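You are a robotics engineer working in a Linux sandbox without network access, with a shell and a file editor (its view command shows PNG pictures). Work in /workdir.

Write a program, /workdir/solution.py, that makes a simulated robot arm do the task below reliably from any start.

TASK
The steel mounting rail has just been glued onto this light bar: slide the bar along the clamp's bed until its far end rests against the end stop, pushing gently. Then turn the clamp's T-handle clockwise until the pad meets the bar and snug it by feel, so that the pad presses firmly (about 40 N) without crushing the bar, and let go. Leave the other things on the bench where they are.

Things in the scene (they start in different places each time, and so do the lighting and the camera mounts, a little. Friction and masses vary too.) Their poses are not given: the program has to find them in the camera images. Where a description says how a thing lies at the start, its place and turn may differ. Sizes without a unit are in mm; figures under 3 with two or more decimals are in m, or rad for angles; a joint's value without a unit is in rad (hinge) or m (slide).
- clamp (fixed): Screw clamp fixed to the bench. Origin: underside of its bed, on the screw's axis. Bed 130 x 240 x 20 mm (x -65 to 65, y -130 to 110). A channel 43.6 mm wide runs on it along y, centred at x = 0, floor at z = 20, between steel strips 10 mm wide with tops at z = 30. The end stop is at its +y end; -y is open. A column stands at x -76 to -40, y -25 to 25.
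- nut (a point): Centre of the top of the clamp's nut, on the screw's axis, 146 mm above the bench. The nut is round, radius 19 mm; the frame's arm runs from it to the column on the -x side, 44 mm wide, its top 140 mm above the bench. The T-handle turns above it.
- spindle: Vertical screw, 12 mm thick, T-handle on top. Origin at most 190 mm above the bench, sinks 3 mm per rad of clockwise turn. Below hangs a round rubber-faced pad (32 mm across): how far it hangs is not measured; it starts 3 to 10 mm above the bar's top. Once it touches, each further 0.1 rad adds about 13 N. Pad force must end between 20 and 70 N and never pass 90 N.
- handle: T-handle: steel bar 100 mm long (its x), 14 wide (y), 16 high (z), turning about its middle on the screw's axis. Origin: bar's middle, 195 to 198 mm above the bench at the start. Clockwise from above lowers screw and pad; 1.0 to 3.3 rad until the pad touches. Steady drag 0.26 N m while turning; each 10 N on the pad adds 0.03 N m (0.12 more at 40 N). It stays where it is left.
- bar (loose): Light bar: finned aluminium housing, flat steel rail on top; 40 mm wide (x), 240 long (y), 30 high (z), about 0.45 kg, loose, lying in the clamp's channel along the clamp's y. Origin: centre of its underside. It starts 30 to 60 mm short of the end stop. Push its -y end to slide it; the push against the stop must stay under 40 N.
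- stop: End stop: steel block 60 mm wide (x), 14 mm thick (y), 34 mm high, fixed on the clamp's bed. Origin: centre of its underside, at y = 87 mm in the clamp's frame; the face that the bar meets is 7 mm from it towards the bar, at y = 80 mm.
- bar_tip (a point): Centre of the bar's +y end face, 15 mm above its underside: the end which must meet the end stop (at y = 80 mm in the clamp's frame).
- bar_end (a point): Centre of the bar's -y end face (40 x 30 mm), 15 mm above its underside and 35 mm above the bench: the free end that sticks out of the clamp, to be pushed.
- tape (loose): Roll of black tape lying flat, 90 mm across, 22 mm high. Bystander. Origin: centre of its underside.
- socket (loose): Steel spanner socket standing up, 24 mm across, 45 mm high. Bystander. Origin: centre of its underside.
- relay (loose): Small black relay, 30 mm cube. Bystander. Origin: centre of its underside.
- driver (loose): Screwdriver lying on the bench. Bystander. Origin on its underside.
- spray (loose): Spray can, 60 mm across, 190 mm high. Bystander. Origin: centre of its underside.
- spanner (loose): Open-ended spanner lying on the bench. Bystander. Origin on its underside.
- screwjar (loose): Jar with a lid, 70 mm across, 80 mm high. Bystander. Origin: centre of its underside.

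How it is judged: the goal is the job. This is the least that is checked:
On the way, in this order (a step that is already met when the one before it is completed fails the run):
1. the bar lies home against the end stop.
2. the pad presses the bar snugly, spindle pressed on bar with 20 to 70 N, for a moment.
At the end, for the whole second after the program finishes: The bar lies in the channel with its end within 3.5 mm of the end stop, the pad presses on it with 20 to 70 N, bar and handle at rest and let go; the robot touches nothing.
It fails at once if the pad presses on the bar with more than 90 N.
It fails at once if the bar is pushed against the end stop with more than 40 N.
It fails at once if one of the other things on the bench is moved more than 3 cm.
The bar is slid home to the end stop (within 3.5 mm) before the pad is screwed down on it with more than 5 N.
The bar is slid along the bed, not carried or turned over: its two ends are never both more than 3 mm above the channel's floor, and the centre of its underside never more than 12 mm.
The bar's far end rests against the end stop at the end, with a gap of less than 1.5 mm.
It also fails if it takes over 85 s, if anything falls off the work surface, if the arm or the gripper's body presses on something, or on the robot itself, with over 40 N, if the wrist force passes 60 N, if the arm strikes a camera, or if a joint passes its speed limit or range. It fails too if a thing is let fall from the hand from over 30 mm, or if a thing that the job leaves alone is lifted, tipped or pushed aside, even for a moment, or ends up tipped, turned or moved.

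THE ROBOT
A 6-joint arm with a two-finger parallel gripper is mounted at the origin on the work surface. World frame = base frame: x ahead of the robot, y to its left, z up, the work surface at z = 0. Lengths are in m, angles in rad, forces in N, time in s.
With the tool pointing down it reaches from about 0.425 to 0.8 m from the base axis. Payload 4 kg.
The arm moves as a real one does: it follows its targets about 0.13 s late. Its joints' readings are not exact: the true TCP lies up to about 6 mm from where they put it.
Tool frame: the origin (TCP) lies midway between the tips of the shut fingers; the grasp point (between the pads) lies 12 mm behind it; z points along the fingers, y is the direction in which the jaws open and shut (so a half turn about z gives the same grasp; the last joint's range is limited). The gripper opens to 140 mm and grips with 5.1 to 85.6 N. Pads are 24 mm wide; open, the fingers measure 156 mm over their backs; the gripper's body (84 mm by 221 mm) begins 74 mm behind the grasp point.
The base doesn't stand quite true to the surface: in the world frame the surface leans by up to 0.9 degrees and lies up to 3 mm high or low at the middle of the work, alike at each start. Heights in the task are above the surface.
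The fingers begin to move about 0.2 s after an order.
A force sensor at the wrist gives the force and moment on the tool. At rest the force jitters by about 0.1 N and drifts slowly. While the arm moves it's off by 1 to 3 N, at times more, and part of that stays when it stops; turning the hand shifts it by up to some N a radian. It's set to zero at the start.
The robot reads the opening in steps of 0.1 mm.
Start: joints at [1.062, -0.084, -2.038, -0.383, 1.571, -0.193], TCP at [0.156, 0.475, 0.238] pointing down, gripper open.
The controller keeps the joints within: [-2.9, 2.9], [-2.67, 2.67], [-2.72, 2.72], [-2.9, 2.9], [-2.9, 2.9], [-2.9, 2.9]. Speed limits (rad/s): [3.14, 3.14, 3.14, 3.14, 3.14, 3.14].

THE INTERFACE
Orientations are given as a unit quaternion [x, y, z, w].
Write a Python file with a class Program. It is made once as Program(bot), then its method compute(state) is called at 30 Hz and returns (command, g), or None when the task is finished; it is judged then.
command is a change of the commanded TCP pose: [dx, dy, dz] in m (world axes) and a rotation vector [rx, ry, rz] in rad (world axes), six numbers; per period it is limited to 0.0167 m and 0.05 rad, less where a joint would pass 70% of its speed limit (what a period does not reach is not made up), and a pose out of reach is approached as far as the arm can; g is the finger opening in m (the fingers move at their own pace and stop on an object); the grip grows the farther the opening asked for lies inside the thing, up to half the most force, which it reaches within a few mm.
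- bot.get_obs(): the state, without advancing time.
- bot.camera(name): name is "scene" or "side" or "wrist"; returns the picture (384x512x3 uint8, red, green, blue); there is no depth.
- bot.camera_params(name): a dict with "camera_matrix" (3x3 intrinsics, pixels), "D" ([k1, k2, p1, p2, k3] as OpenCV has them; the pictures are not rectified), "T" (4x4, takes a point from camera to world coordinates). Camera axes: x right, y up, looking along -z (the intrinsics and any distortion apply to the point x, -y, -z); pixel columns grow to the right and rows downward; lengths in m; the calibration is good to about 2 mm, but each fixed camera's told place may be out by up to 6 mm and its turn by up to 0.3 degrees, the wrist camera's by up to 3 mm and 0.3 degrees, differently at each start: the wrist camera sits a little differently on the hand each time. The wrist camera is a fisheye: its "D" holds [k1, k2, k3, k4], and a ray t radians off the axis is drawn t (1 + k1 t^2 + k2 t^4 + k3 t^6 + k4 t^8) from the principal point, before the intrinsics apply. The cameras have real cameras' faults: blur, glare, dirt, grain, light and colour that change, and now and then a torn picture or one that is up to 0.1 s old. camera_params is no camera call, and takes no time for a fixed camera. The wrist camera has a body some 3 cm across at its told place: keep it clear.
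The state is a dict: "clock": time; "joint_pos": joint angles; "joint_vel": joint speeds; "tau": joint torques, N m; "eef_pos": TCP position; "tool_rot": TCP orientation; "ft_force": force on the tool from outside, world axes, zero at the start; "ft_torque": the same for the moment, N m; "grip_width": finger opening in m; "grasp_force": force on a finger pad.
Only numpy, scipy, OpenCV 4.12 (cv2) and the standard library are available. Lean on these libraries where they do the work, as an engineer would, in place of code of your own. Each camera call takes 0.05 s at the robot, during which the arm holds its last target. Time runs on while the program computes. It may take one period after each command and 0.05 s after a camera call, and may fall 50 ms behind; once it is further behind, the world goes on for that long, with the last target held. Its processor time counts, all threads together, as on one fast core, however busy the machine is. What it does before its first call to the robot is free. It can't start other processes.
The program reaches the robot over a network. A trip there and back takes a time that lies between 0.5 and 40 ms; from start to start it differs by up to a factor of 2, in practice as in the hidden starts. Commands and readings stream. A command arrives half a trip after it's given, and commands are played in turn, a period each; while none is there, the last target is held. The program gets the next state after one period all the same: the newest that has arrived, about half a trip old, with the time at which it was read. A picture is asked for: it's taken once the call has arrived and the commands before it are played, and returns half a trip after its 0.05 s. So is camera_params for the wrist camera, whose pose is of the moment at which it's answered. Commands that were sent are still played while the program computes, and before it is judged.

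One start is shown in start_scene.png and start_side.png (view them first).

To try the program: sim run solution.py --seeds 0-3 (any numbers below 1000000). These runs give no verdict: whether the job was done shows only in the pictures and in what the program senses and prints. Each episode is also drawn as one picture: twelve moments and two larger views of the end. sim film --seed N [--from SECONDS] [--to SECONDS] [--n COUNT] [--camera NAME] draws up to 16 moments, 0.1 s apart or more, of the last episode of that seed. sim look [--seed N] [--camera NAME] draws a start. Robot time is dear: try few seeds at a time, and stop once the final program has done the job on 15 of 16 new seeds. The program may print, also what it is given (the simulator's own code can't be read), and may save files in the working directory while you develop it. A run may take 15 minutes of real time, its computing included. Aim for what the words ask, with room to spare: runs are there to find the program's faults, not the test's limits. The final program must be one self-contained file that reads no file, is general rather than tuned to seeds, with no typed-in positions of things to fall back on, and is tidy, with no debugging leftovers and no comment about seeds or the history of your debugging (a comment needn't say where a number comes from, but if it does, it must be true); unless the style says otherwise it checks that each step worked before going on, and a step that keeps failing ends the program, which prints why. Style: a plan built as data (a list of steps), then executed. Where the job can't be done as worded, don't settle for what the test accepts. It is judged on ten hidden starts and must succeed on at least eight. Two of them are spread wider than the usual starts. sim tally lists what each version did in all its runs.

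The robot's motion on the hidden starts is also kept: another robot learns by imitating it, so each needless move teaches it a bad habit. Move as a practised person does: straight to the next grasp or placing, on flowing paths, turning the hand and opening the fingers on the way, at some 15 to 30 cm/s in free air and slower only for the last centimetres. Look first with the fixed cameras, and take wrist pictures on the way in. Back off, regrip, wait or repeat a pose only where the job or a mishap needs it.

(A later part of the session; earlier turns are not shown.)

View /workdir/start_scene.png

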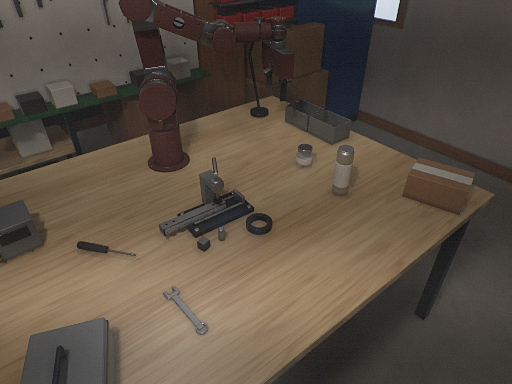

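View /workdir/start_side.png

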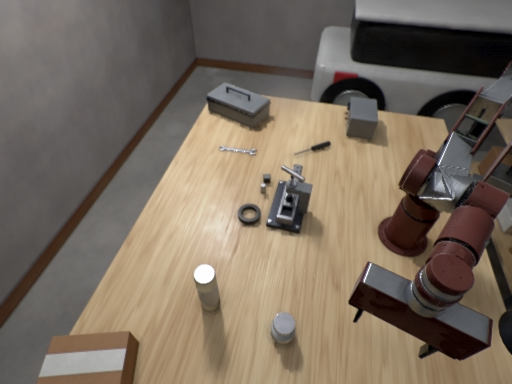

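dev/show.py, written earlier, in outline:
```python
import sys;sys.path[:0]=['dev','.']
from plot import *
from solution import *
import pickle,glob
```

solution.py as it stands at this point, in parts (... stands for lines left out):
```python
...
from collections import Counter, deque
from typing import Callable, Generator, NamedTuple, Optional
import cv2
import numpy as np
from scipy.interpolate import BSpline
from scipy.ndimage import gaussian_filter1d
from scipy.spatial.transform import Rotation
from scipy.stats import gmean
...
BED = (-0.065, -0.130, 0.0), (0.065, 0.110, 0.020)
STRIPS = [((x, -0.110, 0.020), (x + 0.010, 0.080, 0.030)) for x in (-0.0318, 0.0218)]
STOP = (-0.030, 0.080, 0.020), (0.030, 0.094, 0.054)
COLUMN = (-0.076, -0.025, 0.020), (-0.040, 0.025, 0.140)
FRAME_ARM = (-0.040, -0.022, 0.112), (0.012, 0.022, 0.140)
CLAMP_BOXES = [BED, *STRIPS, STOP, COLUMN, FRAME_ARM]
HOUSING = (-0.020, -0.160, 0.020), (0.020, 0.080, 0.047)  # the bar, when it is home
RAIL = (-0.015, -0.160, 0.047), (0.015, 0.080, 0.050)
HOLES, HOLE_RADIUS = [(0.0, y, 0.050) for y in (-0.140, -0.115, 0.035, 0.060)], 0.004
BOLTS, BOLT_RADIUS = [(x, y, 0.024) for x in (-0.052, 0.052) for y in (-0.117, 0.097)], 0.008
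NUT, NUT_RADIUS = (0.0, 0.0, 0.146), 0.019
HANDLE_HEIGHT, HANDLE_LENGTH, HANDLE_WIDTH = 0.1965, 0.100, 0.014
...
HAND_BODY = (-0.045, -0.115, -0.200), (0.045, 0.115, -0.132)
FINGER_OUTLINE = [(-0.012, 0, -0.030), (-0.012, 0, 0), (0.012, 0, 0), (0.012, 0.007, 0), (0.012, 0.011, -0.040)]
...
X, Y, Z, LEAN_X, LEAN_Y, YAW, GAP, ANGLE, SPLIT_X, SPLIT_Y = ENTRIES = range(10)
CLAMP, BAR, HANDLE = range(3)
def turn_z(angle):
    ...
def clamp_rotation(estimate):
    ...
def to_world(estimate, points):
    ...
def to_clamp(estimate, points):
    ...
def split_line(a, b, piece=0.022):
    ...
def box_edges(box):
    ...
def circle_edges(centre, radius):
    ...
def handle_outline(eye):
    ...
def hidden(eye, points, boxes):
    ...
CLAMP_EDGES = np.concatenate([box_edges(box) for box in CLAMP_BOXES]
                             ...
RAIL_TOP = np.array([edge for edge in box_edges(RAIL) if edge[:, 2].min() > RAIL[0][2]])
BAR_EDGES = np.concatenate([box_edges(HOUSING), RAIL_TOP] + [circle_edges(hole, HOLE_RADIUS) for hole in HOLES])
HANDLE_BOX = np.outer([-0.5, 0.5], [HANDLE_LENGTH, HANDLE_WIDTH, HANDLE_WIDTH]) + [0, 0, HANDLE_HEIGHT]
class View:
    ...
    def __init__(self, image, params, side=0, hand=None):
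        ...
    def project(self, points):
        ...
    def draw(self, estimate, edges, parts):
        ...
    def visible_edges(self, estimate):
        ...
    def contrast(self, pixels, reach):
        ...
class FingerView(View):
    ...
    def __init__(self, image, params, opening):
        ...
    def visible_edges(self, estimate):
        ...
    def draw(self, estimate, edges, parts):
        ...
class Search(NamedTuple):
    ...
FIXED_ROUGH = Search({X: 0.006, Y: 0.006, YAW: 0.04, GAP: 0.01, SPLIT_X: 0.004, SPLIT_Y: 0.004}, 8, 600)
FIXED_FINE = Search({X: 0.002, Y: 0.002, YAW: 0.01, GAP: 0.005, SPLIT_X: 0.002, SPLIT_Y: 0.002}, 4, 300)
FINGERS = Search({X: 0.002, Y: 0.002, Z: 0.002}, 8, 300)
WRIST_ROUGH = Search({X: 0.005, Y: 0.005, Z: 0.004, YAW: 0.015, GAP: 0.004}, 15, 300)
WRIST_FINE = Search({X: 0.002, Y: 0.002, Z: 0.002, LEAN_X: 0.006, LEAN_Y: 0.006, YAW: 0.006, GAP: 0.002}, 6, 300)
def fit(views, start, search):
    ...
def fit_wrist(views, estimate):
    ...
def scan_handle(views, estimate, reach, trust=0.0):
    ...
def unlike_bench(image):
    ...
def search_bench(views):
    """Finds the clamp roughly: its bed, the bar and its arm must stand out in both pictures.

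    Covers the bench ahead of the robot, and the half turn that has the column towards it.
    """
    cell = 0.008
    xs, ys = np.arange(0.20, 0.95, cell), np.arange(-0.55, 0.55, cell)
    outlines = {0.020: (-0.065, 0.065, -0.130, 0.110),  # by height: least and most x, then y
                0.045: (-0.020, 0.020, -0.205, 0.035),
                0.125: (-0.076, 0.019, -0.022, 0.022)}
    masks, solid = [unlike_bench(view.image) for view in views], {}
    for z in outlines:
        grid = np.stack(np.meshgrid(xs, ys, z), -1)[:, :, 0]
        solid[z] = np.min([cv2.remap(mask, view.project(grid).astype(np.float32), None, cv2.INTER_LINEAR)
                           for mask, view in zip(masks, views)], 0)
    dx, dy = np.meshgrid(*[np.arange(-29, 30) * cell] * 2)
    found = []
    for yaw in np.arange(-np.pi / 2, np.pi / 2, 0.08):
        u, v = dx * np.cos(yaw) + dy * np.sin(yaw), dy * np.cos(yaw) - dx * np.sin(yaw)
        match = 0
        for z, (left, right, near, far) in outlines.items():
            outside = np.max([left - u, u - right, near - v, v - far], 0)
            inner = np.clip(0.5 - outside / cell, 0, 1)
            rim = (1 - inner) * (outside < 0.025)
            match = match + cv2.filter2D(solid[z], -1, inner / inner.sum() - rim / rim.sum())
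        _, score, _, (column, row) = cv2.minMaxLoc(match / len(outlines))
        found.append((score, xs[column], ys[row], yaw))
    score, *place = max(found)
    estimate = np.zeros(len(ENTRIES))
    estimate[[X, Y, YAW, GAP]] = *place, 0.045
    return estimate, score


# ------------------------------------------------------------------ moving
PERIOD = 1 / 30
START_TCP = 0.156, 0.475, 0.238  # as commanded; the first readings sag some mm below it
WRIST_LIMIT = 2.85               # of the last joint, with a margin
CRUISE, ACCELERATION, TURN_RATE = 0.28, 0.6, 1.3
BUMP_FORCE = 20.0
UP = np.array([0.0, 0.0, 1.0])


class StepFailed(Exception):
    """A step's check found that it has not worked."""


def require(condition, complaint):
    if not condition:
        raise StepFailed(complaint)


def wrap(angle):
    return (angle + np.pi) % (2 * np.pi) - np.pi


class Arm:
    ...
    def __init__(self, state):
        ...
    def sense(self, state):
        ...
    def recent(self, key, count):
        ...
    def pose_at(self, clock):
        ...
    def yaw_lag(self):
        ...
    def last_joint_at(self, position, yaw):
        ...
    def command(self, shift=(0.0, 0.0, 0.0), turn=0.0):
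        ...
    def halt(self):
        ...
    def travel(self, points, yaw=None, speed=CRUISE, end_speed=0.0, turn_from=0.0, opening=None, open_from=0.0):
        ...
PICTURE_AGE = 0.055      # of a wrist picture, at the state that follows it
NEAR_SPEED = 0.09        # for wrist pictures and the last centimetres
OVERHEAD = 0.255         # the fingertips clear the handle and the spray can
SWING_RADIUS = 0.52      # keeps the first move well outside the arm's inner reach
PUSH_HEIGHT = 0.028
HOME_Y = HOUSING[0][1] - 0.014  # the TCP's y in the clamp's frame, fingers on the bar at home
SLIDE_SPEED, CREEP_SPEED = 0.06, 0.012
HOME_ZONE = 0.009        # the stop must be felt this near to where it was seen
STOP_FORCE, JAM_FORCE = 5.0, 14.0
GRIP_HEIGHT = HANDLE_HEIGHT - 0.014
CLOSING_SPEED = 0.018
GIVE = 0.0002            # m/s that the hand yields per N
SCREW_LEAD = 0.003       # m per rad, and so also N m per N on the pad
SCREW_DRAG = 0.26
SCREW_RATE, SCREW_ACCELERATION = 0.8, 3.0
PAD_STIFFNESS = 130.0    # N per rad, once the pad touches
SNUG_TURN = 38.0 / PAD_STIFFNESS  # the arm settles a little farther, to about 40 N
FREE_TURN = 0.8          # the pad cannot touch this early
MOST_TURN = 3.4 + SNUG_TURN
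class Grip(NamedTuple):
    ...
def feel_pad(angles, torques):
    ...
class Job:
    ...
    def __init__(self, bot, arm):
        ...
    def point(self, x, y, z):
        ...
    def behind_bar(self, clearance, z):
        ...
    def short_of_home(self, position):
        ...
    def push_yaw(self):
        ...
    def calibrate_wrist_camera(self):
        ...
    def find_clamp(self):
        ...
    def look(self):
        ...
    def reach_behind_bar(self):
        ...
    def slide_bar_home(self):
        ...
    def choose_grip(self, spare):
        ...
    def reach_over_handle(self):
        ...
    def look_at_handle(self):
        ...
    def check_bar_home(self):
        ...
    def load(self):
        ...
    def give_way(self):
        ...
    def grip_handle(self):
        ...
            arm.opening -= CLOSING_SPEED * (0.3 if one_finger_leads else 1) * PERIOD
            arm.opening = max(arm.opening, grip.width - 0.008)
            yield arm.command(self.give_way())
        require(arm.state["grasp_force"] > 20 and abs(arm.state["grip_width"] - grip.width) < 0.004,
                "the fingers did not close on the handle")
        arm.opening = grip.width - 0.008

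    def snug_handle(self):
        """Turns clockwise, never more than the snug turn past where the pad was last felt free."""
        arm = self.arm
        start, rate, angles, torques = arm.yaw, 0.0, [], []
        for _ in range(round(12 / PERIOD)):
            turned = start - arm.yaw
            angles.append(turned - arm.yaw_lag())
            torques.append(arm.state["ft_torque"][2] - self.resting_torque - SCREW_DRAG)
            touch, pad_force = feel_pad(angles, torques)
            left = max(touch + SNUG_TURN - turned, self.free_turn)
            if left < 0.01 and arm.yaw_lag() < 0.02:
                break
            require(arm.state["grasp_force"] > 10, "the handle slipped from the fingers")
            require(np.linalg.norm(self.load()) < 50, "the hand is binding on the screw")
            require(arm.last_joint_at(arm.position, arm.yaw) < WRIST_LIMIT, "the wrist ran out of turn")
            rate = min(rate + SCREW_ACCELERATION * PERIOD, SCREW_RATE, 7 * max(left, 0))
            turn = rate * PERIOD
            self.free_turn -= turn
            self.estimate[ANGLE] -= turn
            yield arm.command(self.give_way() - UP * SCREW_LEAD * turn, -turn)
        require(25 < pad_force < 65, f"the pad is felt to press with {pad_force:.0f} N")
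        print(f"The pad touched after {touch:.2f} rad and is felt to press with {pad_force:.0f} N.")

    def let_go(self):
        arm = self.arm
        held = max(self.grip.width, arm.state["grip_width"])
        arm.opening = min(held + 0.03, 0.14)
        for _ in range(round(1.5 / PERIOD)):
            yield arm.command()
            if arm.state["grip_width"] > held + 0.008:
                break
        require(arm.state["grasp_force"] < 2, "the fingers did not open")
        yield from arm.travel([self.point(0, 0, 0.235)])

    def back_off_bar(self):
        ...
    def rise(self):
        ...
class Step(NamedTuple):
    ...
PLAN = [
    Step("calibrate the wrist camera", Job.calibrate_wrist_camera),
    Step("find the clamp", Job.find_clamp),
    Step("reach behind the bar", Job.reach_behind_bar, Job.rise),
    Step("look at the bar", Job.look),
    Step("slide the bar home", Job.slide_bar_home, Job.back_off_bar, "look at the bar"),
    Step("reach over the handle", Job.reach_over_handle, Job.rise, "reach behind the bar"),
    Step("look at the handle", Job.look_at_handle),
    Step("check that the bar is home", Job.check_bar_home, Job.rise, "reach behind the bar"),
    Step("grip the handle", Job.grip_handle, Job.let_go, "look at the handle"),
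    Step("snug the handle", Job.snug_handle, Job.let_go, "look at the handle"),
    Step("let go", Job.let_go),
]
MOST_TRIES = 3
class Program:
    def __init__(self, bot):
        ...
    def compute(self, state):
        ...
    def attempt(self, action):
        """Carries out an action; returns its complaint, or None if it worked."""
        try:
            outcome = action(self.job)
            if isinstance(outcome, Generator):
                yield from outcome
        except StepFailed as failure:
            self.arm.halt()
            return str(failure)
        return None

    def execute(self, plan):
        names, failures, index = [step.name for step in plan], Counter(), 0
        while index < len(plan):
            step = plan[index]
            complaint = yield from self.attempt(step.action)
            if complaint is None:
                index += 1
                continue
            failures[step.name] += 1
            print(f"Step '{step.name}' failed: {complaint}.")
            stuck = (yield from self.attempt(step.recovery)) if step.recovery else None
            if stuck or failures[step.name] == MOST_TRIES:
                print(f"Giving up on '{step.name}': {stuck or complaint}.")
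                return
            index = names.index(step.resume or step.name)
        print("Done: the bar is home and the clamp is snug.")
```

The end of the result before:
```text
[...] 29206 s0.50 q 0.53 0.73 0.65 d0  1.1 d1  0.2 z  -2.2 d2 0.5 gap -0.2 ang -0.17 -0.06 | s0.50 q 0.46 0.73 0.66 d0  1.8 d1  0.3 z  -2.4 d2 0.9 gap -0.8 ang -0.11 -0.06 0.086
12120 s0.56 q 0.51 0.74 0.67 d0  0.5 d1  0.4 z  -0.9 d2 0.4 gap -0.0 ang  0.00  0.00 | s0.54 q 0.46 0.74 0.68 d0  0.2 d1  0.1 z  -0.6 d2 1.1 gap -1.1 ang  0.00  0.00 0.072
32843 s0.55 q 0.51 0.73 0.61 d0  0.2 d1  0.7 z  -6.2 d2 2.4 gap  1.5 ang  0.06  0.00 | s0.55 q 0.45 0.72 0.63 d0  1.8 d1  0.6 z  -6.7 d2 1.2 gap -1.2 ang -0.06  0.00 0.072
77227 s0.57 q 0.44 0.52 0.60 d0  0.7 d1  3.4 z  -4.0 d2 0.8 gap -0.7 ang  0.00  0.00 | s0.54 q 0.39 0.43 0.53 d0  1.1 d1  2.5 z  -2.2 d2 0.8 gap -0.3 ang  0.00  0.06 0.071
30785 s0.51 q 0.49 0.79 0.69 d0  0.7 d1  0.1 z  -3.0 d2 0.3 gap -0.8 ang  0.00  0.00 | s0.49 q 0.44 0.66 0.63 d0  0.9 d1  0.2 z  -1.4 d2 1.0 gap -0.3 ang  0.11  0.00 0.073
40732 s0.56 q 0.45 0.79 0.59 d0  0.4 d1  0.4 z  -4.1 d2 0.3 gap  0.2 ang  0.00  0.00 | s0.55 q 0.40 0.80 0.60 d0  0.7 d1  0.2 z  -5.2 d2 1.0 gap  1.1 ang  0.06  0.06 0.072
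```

```bash
cd /workdir; export OPENBLAS_NUM_THREADS=1; cat > dev/inject.py <<'E'


def _cut(action, n):
    done = []
    def f(job):
        out = action(job)
        first = not done; done.append(1)
        if isinstance(out, Generator):
            for i, c in enumerate(out):
                yield c
                if first and (n(job) if callable(n) else i == n):
                    if action is Job.slide_bar_home: job.estimate[GAP] = job.short_of_home(job.arm.position)
                    raise StepFailed('injected')
        if first: raise StepFailed('injected')
    return f
_pf = [0]; _feel = feel_pad
def feel_pad(a, t):
    r = _feel(a, t); _pf[0] = r[1] if a[-1] > .9 else 0; return r
for _i, _s in enumerate(PLAN):
    _n = {'slide the bar home': 35, 'check that the bar is home': 0, 'grip the handle': 999, 'snug the handle': lambda j: _pf[0] > 9}.get(_s.name)
    if _n is not None: PLAN[_i] = _s._replace(action=_cut(_s.action, _n))
E
cat solution.py dev/inject.py dev/logger.py > dev/faults.py; sim run dev/faults.py --seeds 3; python3 -c "
import sys;sys.path[:0]=['dev','.']
from show import *
D,f=load(sorted(glob.glob('data/run_*'))[-1]);t=D['clock']
plot([('pos',t,D['eef_pos']),('F',t,D['ft_force']),('Mz',t,D['ft_torque'][:,2]),('q6',t,D['joint_pos'][:,5]),('w',t,D['grip_width'])])"; mv $(ls data/run_* | tail -1) data/fault.pkl
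```

View /workdir/z.png

```text
seed 3: ran (31.82 s, 0.16 s of it while the program computed)
  peaks (forces smoothed over 0.04 s; joint_speed as a share of its limit): {'wrist_N': 15.27, 'joint_speed': 0.41}
  printed:
    fingers [-0.4  0.3 -1.6] 0.98
    Step 'slide the bar home' failed: injected.
    Step 'check that the bar is home' failed: injected.
    Step 'grip the handle' failed: injected.
    Step 'snug the handle' failed: injected.
    Step 'snug the handle' failed: the pad is felt to press with 66 N.
    Step 'snug the handle' failed: the pad is felt to press with 74 N.
    Giving up on 'snug the handle': the pad is felt to press with 74 N.
    run_1799225276628214470.pkl quality [0.507, 0.687, 0.666, 0.589, 0.665, 0.59, 0.612, 0.693, 0.622] grip [2.247 0.1   0.135]
seed 3 drawn, picture: /workdir/pics/film_31_3.png
1 run
```

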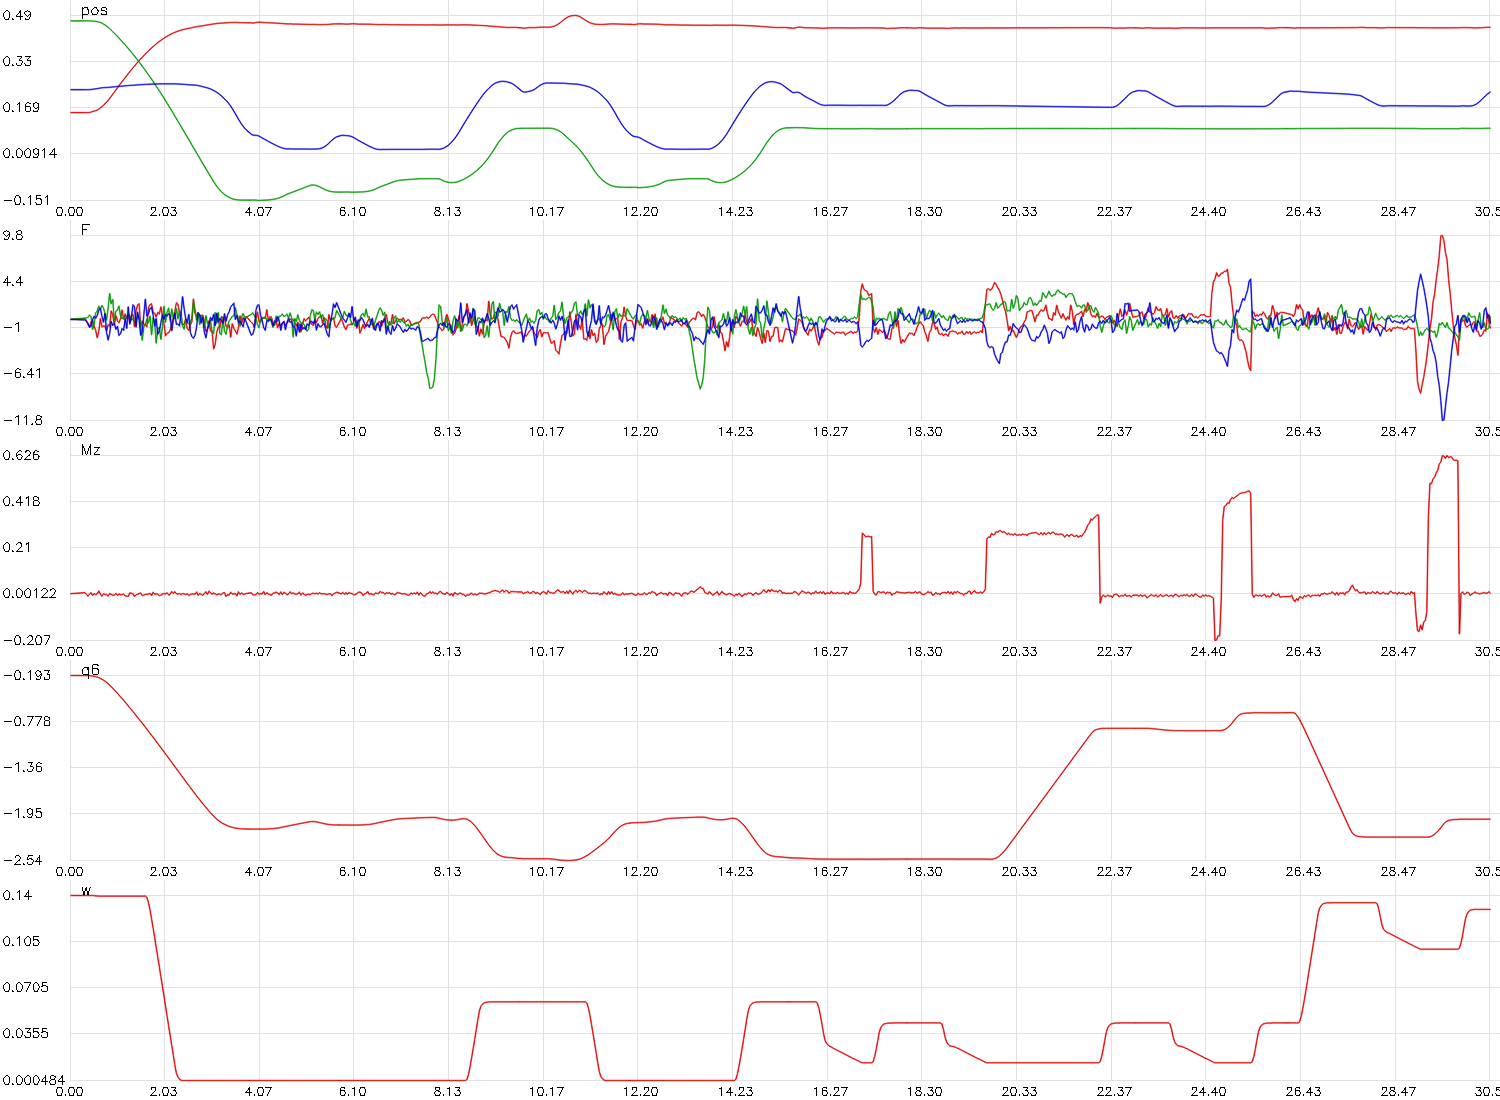

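```bash
cd /workdir; export OPENBLAS_NUM_THREADS=1; python3 - <<'E'
s=open('solution.py').read()
def rep(a,b):
    global s
    assert s.count(a)==1,(s.count(a),a)
    s=s.replace(a,b)
rep('''    """A step's check found that it has not worked."""


def require(condition, complaint):
    if not condition:
        raise StepFailed(complaint)
''','''    """A step's check found that it has not worked; if `final`, another try would do harm."""

    def __init__(self, complaint, final):
        super().__init__(complaint)
        self.final = final


def require(condition, complaint, final=False):
    if not condition:
        raise StepFailed(complaint, final)
''')
a=s.index("    def snug_handle");b=s.index("    def let_go")
s=s[:a]+'''    def snug_handle(self):
        """Turns clockwise, never more than the snug turn past where the pad was last felt free.

        After a regrip the pad may be about to press, so the turn then starts slowly. Once the
        pad has been felt there is no second try, which could crush the bar.
        """
        arm = self.arm
        first_rate = SCREW_RATE if self.free_turn > 0.3 else 0.15
        start, rate, angles, torques = arm.yaw, 0.0, [], []
        for _ in range(round(12 / PERIOD)):
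            turned = start - arm.yaw
            angles.append(turned - arm.yaw_lag())
            torques.append(arm.state["ft_torque"][2] - self.resting_torque - SCREW_DRAG)
            touch, pad_force = feel_pad(angles, torques)
            left = max(touch + SNUG_TURN - turned, self.free_turn)
            if left < 0.01 and arm.yaw_lag() < 0.02:
                break
            pressing = self.free_turn < 0 and pad_force > 10
            require(arm.state["grasp_force"] > 10, "the handle slipped from the fingers", pressing)
            require(np.linalg.norm(self.load()) < 50, "the hand is binding on the screw", pressing)
            require(arm.last_joint_at(arm.position, arm.yaw) < WRIST_LIMIT, "the wrist ran out of turn", pressing)
            rate = min(rate + SCREW_ACCELERATION * PERIOD, first_rate + turned, SCREW_RATE, 7 * max(left, 0))
            turn = rate * PERIOD
            self.free_turn -= turn
            self.estimate[ANGLE] -= turn
            yield arm.command(self.give_way() - UP * SCREW_LEAD * turn, -turn)
        require(22 < pad_force < 68, f"the pad is felt to press with {pad_force:.0f} N", final=True)
        print(f"The pad touched after {touch:.2f} rad and is felt to press with {pad_force:.0f} N.")

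'''+s[b:]
rep('''returns its complaint, or None''','''returns its failure, or None''')
rep("            return str(failure)","            return failure")
rep('''            complaint = yield from self.attempt(step.action)
            if complaint is None:''','''            failure = yield from self.attempt(step.action)
            if failure is None:''')
rep("failed: {complaint}.","failed: {failure}.")
rep("if stuck or failures","if stuck or failure.final or failures")
rep("{stuck or complaint}","{stuck or failure}")
open('solution.py','w').write(s)
E
sed -i "s/StepFailed('injected')/StepFailed('injected', False)/; s/'slide the bar home': 35, 'check that the bar is home': 0, 'grip the handle': 999, //" dev/inject.py
cat solution.py dev/inject.py dev/logger.py > dev/faults.py; sim run dev/faults.py --seeds 3; python3 -c "
import sys;sys.path[:0]=['dev','.']
from show import *
D,f=load(sorted(glob.glob('data/run_*'))[-1]);M=D['ft_torque'][:,2];g=D['grasp_force']>20
for j in np.flatnonzero(g[:-1]&~g[1:]): print('release drop',M[j-3:j].mean()-M[j+4:j+10].mean())"; mv $(ls data/run_* | tail -1) data/fault2.pkl; sed -n '/^# -* moving/,$p' solution.py; awk 'length>120' solution.py
```

```text
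seed 3: ran (17.71 s, 0.36 s of it while the program computed)
  peaks (forces smoothed over 0.04 s; joint_speed as a share of its limit): {'wrist_N': 8.49, 'joint_speed': 0.37}
  printed:
    fingers [-0.4  0.3 -1.6] 0.98
    Step 'snug the handle' failed: injected.
    The pad touched after -0.23 rad and is felt to press with 41 N.
    Done: the bar is home and the clamp is snug.
    run_1799225555311277092.pkl quality [0.507, 0.681, 0.588, 0.69] grip [0.897 0.014 0.06 ]
seed 3 drawn, picture: /workdir/pics/film_32_3.png
1 run
release drop 0.35620891947705335
release drop 0.4031840894615279
# ------------------------------------------------------------------ moving
PERIOD = 1 / 30
START_TCP = 0.156, 0.475, 0.238  # as commanded; the first readings sag some mm below it
WRIST_LIMIT = 2.85               # of the last joint, with a margin
CRUISE, ACCELERATION, TURN_RATE = 0.28, 0.6, 1.3
BUMP_FORCE = 20.0
UP = np.array([0.0, 0.0, 1.0])


class StepFailed(Exception):
    """A step's check found that it has not worked; if `final`, another try would do harm."""

    def __init__(self, complaint, final):
        super().__init__(complaint)
        self.final = final


def require(condition, complaint, final=False):
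    if not condition:
        raise StepFailed(complaint, final)


def wrap(angle):
    return (angle + np.pi) % (2 * np.pi) - np.pi


class Arm:
    """Keeps the commanded pose, tool pointing down, and the latest readings."""

    def __init__(self, state):
        self.history = deque(maxlen=12)
        self.sense(state)
        self.position, self.yaw = np.array(START_TCP), self.sensed_yaw
        self.velocity, self.opening = np.zeros(3), 0.14

    def sense(self, state):
        self.state = state
        self.history.append(state)
        x_axis = Rotation.from_quat(state["tool_rot"]).apply([1, 0, 0])
        self.sensed_yaw = np.arctan2(x_axis[1], x_axis[0])

    def recent(self, key, count):
        return np.mean([state[key] for state in list(self.history)[-count:]], 0)

    def pose_at(self, clock):
        """The hand's sensed pose (4x4) at a recent moment."""
        clocks = [state["clock"] for state in self.history]
        weights = np.array([np.interp(clock, clocks, row) for row in np.eye(len(clocks))])
        pose = np.eye(4)
        pose[:3, :3] = Rotation.from_quat([state["tool_rot"] for state in self.history]).mean(weights).as_matrix()
        pose[:3, 3] = weights @ [state["eef_pos"] for state in self.history]
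        return pose

    def yaw_lag(self):
        return wrap(self.sensed_yaw - self.yaw)

    def last_joint_at(self, position, yaw):
        """Roughly where the last joint would stand at this pose."""
        here = self.state["eef_pos"]
        swing = np.arctan2(position[1], position[0]) - np.arctan2(here[1], here[0])
        return self.state["joint_pos"][5] + swing + self.yaw + self.yaw_lag() - yaw

    def command(self, shift=(0.0, 0.0, 0.0), turn=0.0):
        self.position = self.position + shift
        self.velocity = np.asarray(shift) / PERIOD
        self.yaw += turn
        return np.r_[shift, 0, 0, turn], self.opening

    def halt(self):
        self.velocity = np.zeros(3)

    def travel(self, points, yaw=None, speed=CRUISE, end_speed=0.0, turn_from=0.0, opening=None, open_from=0.0):
        """Flows from the present motion to the last point, on a spline drawn towards the others.

        The hand turns to `yaw` and the fingers move to `opening`, each from a given share of the
        way on. An unexpected force fails the step.
        """
        lead = [self.position + 0.12 * self.velocity] if self.velocity.any() else []
        controls = np.array([self.position, *lead, *points])
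        degree = min(3, len(controls) - 1)
        knots = np.pad(np.linspace(0, 1, len(controls) - degree + 1), degree, "edge")
        path = BSpline(knots, controls, degree)(np.linspace(0, 1, 300))
        pieces = np.linalg.norm(np.diff(path, axis=0), axis=1) + 1e-9
        way = np.r_[0, np.cumsum(pieces)]
        share = np.clip((way / way[-1] - turn_from) / (1 - turn_from), 0, 1)
        yaws = self.yaw + (0 if yaw is None else yaw - self.yaw) * share ** 2 * (3 - 2 * share)

        bend = np.linalg.norm(np.gradient(np.gradient(path, way, axis=0), way, axis=0), axis=1)
        speeds = np.minimum(np.sqrt(ACCELERATION / (bend + 1e-6)), speed)
        speeds = np.minimum(speeds, TURN_RATE / (np.abs(np.gradient(yaws, way)) + 1e-6))
        speeds[[0, -1]] = np.linalg.norm(self.velocity), end_speed
        speeds = np.sqrt(np.min(speeds ** 2 + 2 * ACCELERATION * np.abs(way - way[:, None]), 1))
        times = np.r_[0, np.cumsum(2 * pieces / (speeds[1:] + speeds[:-1]))]

        first_force = np.linalg.norm(self.recent("ft_force", 4))
        for time in np.linspace(0, times[-1], int(np.ceil(times[-1] / PERIOD)) + 1)[1:]:
            if opening is not None and np.interp(time, times, way) >= open_from * way[-1]:
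                self.opening = opening
            target = np.array([np.interp(time, times, axis) for axis in path.T])
            yield self.command(target - self.position, np.interp(time, times, yaws) - self.yaw)
            require(np.linalg.norm(self.state["ft_force"]) < first_force + BUMP_FORCE,
                    "the hand met something on its way")
        if not end_speed:
            self.halt()


# ------------------------------------------------------------------ the job
PICTURE_AGE = 0.055      # of a wrist picture, at the state that follows it
NEAR_SPEED = 0.09        # for wrist pictures and the last centimetres
OVERHEAD = 0.255         # the fingertips clear the handle and the spray can
SWING_RADIUS = 0.52      # keeps the first move well outside the arm's inner reach

PUSH_HEIGHT = 0.028
HOME_Y = HOUSING[0][1] - 0.014  # the TCP's y in the clamp's frame, fingers on the bar at home
SLIDE_SPEED, CREEP_SPEED = 0.06, 0.012
HOME_ZONE = 0.009        # the stop must be felt this near to where it was seen
STOP_FORCE, JAM_FORCE = 5.0, 14.0

GRIP_HEIGHT = HANDLE_HEIGHT - 0.014
CLOSING_SPEED = 0.018
GIVE = 0.0002            # m/s that the hand yields per N
SCREW_LEAD = 0.003       # m per rad, and so also N m per N on the pad
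SCREW_DRAG = 0.26
SCREW_RATE, SCREW_ACCELERATION = 0.8, 3.0
PAD_STIFFNESS = 130.0    # N per rad, once the pad touches
SNUG_TURN = 38.0 / PAD_STIFFNESS  # the arm settles a little farther, to about 40 N
FREE_TURN = 0.8          # the pad cannot touch this early
MOST_TURN = 3.4 + SNUG_TURN


class Grip(NamedTuple):
    yaw: float      # of the hand
    width: float    # of the handle between the fingers
    opening: float  # on the way in


def feel_pad(angles, torques):
    """From the torque beyond the drag: the angle at which the pad touched, and its force now.

    The sensor's zero wanders as the hand turns, so it is fitted as a gently sloping line, with
    the pad's steep climb on top. Until the pad touches, that climb starts at the latest angle.
    """
    angles, torques, now = np.array(angles), np.array(torques), angles[-1]
    use = angles > max(0.06, now - 0.9)
    if use.sum() < 3:
        return now, 0.0
    angles, torques = angles[use], torques[use]
    touches = now - np.arange(0, 0.6, 0.005)
    climbs = SCREW_LEAD * PAD_STIFFNESS * np.maximum(angles[:, None] - touches, 0)
    line = np.c_[np.ones(len(angles)), angles - now]
    noise, wander = 0.012, np.array([0.03 + 0.12 * now, 0.1])
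    zeros, misfits, *_ = np.linalg.lstsq(np.vstack([line, np.diag(noise / wander)]),
                                         np.pad(torques[:, None] - climbs, ((0, 2), (0, 0))))
    best = np.argmin(misfits)
    return touches[best], np.mean(torques[-3:] - line[-3:] @ zeros[:, best]) / SCREW_LEAD


class Job:
    """The plan's actions, each with its checks. Those that move are generators of commands."""

    def __init__(self, bot, arm):
        self.bot, self.arm = bot, arm
        self.estimate = self.grip = self.resting_force = self.resting_torque = None
        self.wrist_params = self.wrist_mount = None
        self.free_turn = FREE_TURN

    def point(self, x, y, z):
        return to_world(self.estimate, [x, y, z])

    def behind_bar(self, clearance, z):
        return self.point(0, HOME_Y - self.estimate[GAP] - clearance, z)

    def short_of_home(self, position):
        return HOME_Y - to_clamp(self.estimate, position)[1]

    def push_yaw(self):
        """Fingers side by side across the channel, the wrist camera over the bar."""
        return self.estimate[YAW] + np.pi / 2

    def calibrate_wrist_camera(self):
        """Corrects the camera's told place on the hand by where it sees the fingers."""
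        state, self.wrist_params = self.arm.state, self.bot.camera_params("wrist")
        self.wrist_mount = np.linalg.solve(self.arm.pose_at(state["clock"]), self.wrist_params["T"])
        view = FingerView(self.bot.camera("wrist"), dict(self.wrist_params, T=self.wrist_mount), state["grip_width"])
        shift, quality = fit([view], np.zeros(len(ENTRIES)), FINGERS)
        require(quality > 0.6, "the fingers do not show in the wrist camera")
        self.wrist_mount[:3, 3] -= shift[:3]

    def find_clamp(self):
        views = [View(self.bot.camera(name), self.bot.camera_params(name), side)
                 for name, side in (("scene", 1), ("side", -1))]
        estimate, score = search_bench(views)
        require(score > 0.25, "nothing on the bench is shaped like the clamp")
        estimate, _ = fit(views, estimate, FIXED_ROUGH)
        estimate[ANGLE] = scan_handle(views, estimate, 1)
        self.estimate, quality = fit(views, estimate, FIXED_FINE)
        require(quality > 0.28, "the clamp's edges do not show in the fixed cameras")

    def look(self):
        """Refits the estimate to a wrist picture, which may be taken on the move."""
        image = self.bot.camera("wrist")
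        self.arm.sense(self.bot.get_obs())
        hand = self.arm.pose_at(self.arm.state["clock"] - PICTURE_AGE)
        views = [View(image, dict(self.wrist_params, T=hand @ self.wrist_mount), hand=hand)]
        estimate, quality = fit_wrist(views, self.estimate)
        require(quality > 0.33, "the clamp's edges do not show in the wrist camera")
        self.estimate = estimate
        return views

    def reach_behind_bar(self):
        crest = self.point(0, -0.10, OVERHEAD)
        swing = (self.arm.position + crest) / 2
        swing[:2] *= max(1, SWING_RADIUS / np.linalg.norm(swing[:2]))
        swing[2] = OVERHEAD
        descent = [self.behind_bar(0.025, z) for z in (0.22, 0.14, 0.075)]
        yield from self.arm.travel([swing, crest, *descent], self.push_yaw(), end_speed=NEAR_SPEED,
                                   opening=0.0, open_from=0.3)

    def slide_bar_home(self):
        arm = self.arm
        yield from arm.travel([self.behind_bar(0.025, PUSH_HEIGHT), self.behind_bar(0.005, PUSH_HEIGHT)],
                              self.push_yaw(), NEAR_SPEED, SLIDE_SPEED)
        ahead = clamp_rotation(self.estimate).apply([0, 1, 0])
        pushes = [-state["ft_force"] @ ahead for state in arm.history]
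        while True:
            short = self.short_of_home(arm.state["eef_pos"])
            pushes.append(-arm.state["ft_force"] @ ahead)
            stopped = pushes[-1] - np.median(pushes) > (STOP_FORCE if short < HOME_ZONE else JAM_FORCE)
            left = self.short_of_home(arm.position)
            if stopped or left < -2 * HOME_ZONE:
                break
            yield arm.command(ahead * np.clip(6 * (left - 0.003), CREEP_SPEED, SLIDE_SPEED) * PERIOD)
        arm.halt()
        self.estimate[GAP] = short if short > HOME_ZONE else 0.0
        require(stopped and short > -HOME_ZONE, "the stop was not felt where it was seen")
        require(short < HOME_ZONE, f"the bar sticks {1000 * short:.0f} mm short of the stop")

    def choose_grip(self, spare):
        """The nearest grip, across the handle or over its ends, with room for the whole turn."""
        handle_yaw, centre = self.estimate[YAW] + self.estimate[ANGLE], self.point(0, 0, GRIP_HEIGHT)
        ways = (HANDLE_WIDTH, 0.060), (HANDLE_LENGTH, 0.135)
        grips = [Grip(handle_yaw + quarter * np.pi / 2, *ways[quarter % 2]) for quarter in range(-5, 7)]
        limit = WRIST_LIMIT - spare
        roomy = [grip for grip in grips if -limit < self.arm.last_joint_at(centre, grip.yaw) < limit - MOST_TURN]
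        self.grip = min(roomy, key=lambda grip: abs(grip.yaw - self.arm.yaw))

    def reach_over_handle(self):
        self.choose_grip(spare=0.2)
        rise = [self.behind_bar(0.02, PUSH_HEIGHT), self.behind_bar(0.02, 0.08), self.point(0, -0.13, 0.25)]
        descent = [self.point(0, 0, z) for z in (0.275, 0.245, 0.228)]
        yield from self.arm.travel(rise + descent, self.grip.yaw, end_speed=NEAR_SPEED, turn_from=0.25,
                                   opening=self.grip.opening, open_from=0.25)

    def look_at_handle(self):
        views = self.look()
        self.estimate[ANGLE] = scan_handle(views, self.estimate, 2, trust=0.1)
        self.choose_grip(spare=0.0)

    def check_bar_home(self):
        gap = self.estimate[GAP]
        require(gap < 0.003, f"the bar is seen {1000 * gap:.0f} mm short of the stop")

    def load(self):
        """The force between the hand and the screw."""
        return self.arm.recent("ft_force", 2) - self.resting_force

    def give_way(self):
        return np.clip(GIVE * self.load(), -0.01, 0.01) * PERIOD

    def grip_handle(self):
        arm, grip = self.arm, self.grip
        if abs(grip.yaw - arm.yaw) > 0.5:
            arm.halt()
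            yield from arm.travel([self.point(0, 0, 0.22)], grip.yaw, NEAR_SPEED, opening=grip.opening)
        yield from arm.travel([self.point(0, 0, GRIP_HEIGHT + 0.02), self.point(0, 0, GRIP_HEIGHT)],
                              grip.yaw, NEAR_SPEED, opening=grip.width + 0.012, open_from=0.7)
        self.resting_force, self.resting_torque = arm.recent("ft_force", 6), arm.recent("ft_torque", 6)[2]
        for _ in range(round(3 / PERIOD)):
            if arm.state["grasp_force"] > 30:
                break
            one_finger_leads = np.linalg.norm(self.load()) > 6
            arm.opening -= CLOSING_SPEED * (0.3 if one_finger_leads else 1) * PERIOD
            arm.opening = max(arm.opening, grip.width - 0.008)
            yield arm.command(self.give_way())
        require(arm.state["grasp_force"] > 20 and abs(arm.state["grip_width"] - grip.width) < 0.004,
                "the fingers did not close on the handle")
        arm.opening = grip.width - 0.008

    def snug_handle(self):
        """Turns clockwise, never more than the snug turn past where the pad was last felt free.

        After a regrip the pad may be about to press, so the turn then starts slowly. Once the
        pad has been felt there is no second try, which could crush the bar.
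        """
        arm = self.arm
        first_rate = SCREW_RATE if self.free_turn > 0.3 else 0.15
        start, rate, angles, torques = arm.yaw, 0.0, [], []
        for _ in range(round(12 / PERIOD)):
            turned = start - arm.yaw
            angles.append(turned - arm.yaw_lag())
            torques.append(arm.state["ft_torque"][2] - self.resting_torque - SCREW_DRAG)
            touch, pad_force = feel_pad(angles, torques)
            left = max(touch + SNUG_TURN - turned, self.free_turn)
            if left < 0.01 and arm.yaw_lag() < 0.02:
                break
            pressing = self.free_turn < 0 and pad_force > 10
            require(arm.state["grasp_force"] > 10, "the handle slipped from the fingers", pressing)
            require(np.linalg.norm(self.load()) < 50, "the hand is binding on the screw", pressing)
            require(arm.last_joint_at(arm.position, arm.yaw) < WRIST_LIMIT, "the wrist ran out of turn", pressing)
            rate = min(rate + SCREW_ACCELERATION * PERIOD, first_rate + turned, SCREW_RATE, 7 * max(left, 0))
            turn = rate * PERIOD
            self.free_turn -= turn
            self.estimate[ANGLE] -= turn
            yield arm.command(self.give_way() - UP * SCREW_LEAD * turn, -turn)
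        require(22 < pad_force < 68, f"the pad is felt to press with {pad_force:.0f} N", final=True)
        print(f"The pad touched after {touch:.2f} rad and is felt to press with {pad_force:.0f} N.")

    def let_go(self):
        arm = self.arm
        held = max(self.grip.width, arm.state["grip_width"])
        arm.opening = min(held + 0.03, 0.14)
        for _ in range(round(1.5 / PERIOD)):
            yield arm.command()
            if arm.state["grip_width"] > held + 0.008:
                break
        require(arm.state["grasp_force"] < 2, "the fingers did not open")
        yield from arm.travel([self.point(0, 0, 0.235)])

    def back_off_bar(self):
        yield from self.arm.travel([self.behind_bar(0.025, PUSH_HEIGHT), self.behind_bar(0.025, 0.075)])

    def rise(self):
        yield from self.arm.travel([np.r_[self.arm.position[:2], max(OVERHEAD, self.arm.position[2] + 0.02)]])


class Step(NamedTuple):
    name: str
    action: Callable
    recovery: Optional[Callable] = None  # done after a failure
    resume: Optional[str] = None         # the step to go on from then; by default this one


PLAN = [
    Step("calibrate the wrist camera", Job.calibrate_wrist_camera),
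    Step("find the clamp", Job.find_clamp),
    Step("reach behind the bar", Job.reach_behind_bar, Job.rise),
    Step("look at the bar", Job.look),
    Step("slide the bar home", Job.slide_bar_home, Job.back_off_bar, "look at the bar"),
    Step("reach over the handle", Job.reach_over_handle, Job.rise, "reach behind the bar"),
    Step("look at the handle", Job.look_at_handle),
    Step("check that the bar is home", Job.check_bar_home, Job.rise, "reach behind the bar"),
    Step("grip the handle", Job.grip_handle, Job.let_go, "look at the handle"),
    Step("snug the handle", Job.snug_handle, Job.let_go, "look at the handle"),
    Step("let go", Job.let_go),
]
MOST_TRIES = 3


class Program:
    def __init__(self, bot):
        self.arm = Arm(bot.get_obs())
        self.job = Job(bot, self.arm)
        self.commands = self.execute(PLAN)

    def compute(self, state):
        self.arm.sense(state)
        return next(self.commands, None)

    def attempt(self, action):
        """Carries out an action; returns its failure, or None if it worked."""
        try:
            outcome = action(self.job)
            if isinstance(outcome, Generator):
                yield from outcome
        except StepFailed as failure:
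            self.arm.halt()
            return failure
        return None

    def execute(self, plan):
        names, failures, index = [step.name for step in plan], Counter(), 0
        while index < len(plan):
            step = plan[index]
            failure = yield from self.attempt(step.action)
            if failure is None:
                index += 1
                continue
            failures[step.name] += 1
            print(f"Step '{step.name}' failed: {failure}.")
            stuck = (yield from self.attempt(step.recovery)) if step.recovery else None
            if stuck or failure.final or failures[step.name] == MOST_TRIES:
                print(f"Giving up on '{step.name}': {stuck or failure}.")
                return
            index = names.index(step.resume or step.name)
        print("Done: the bar is home and the clamp is snug.")
```

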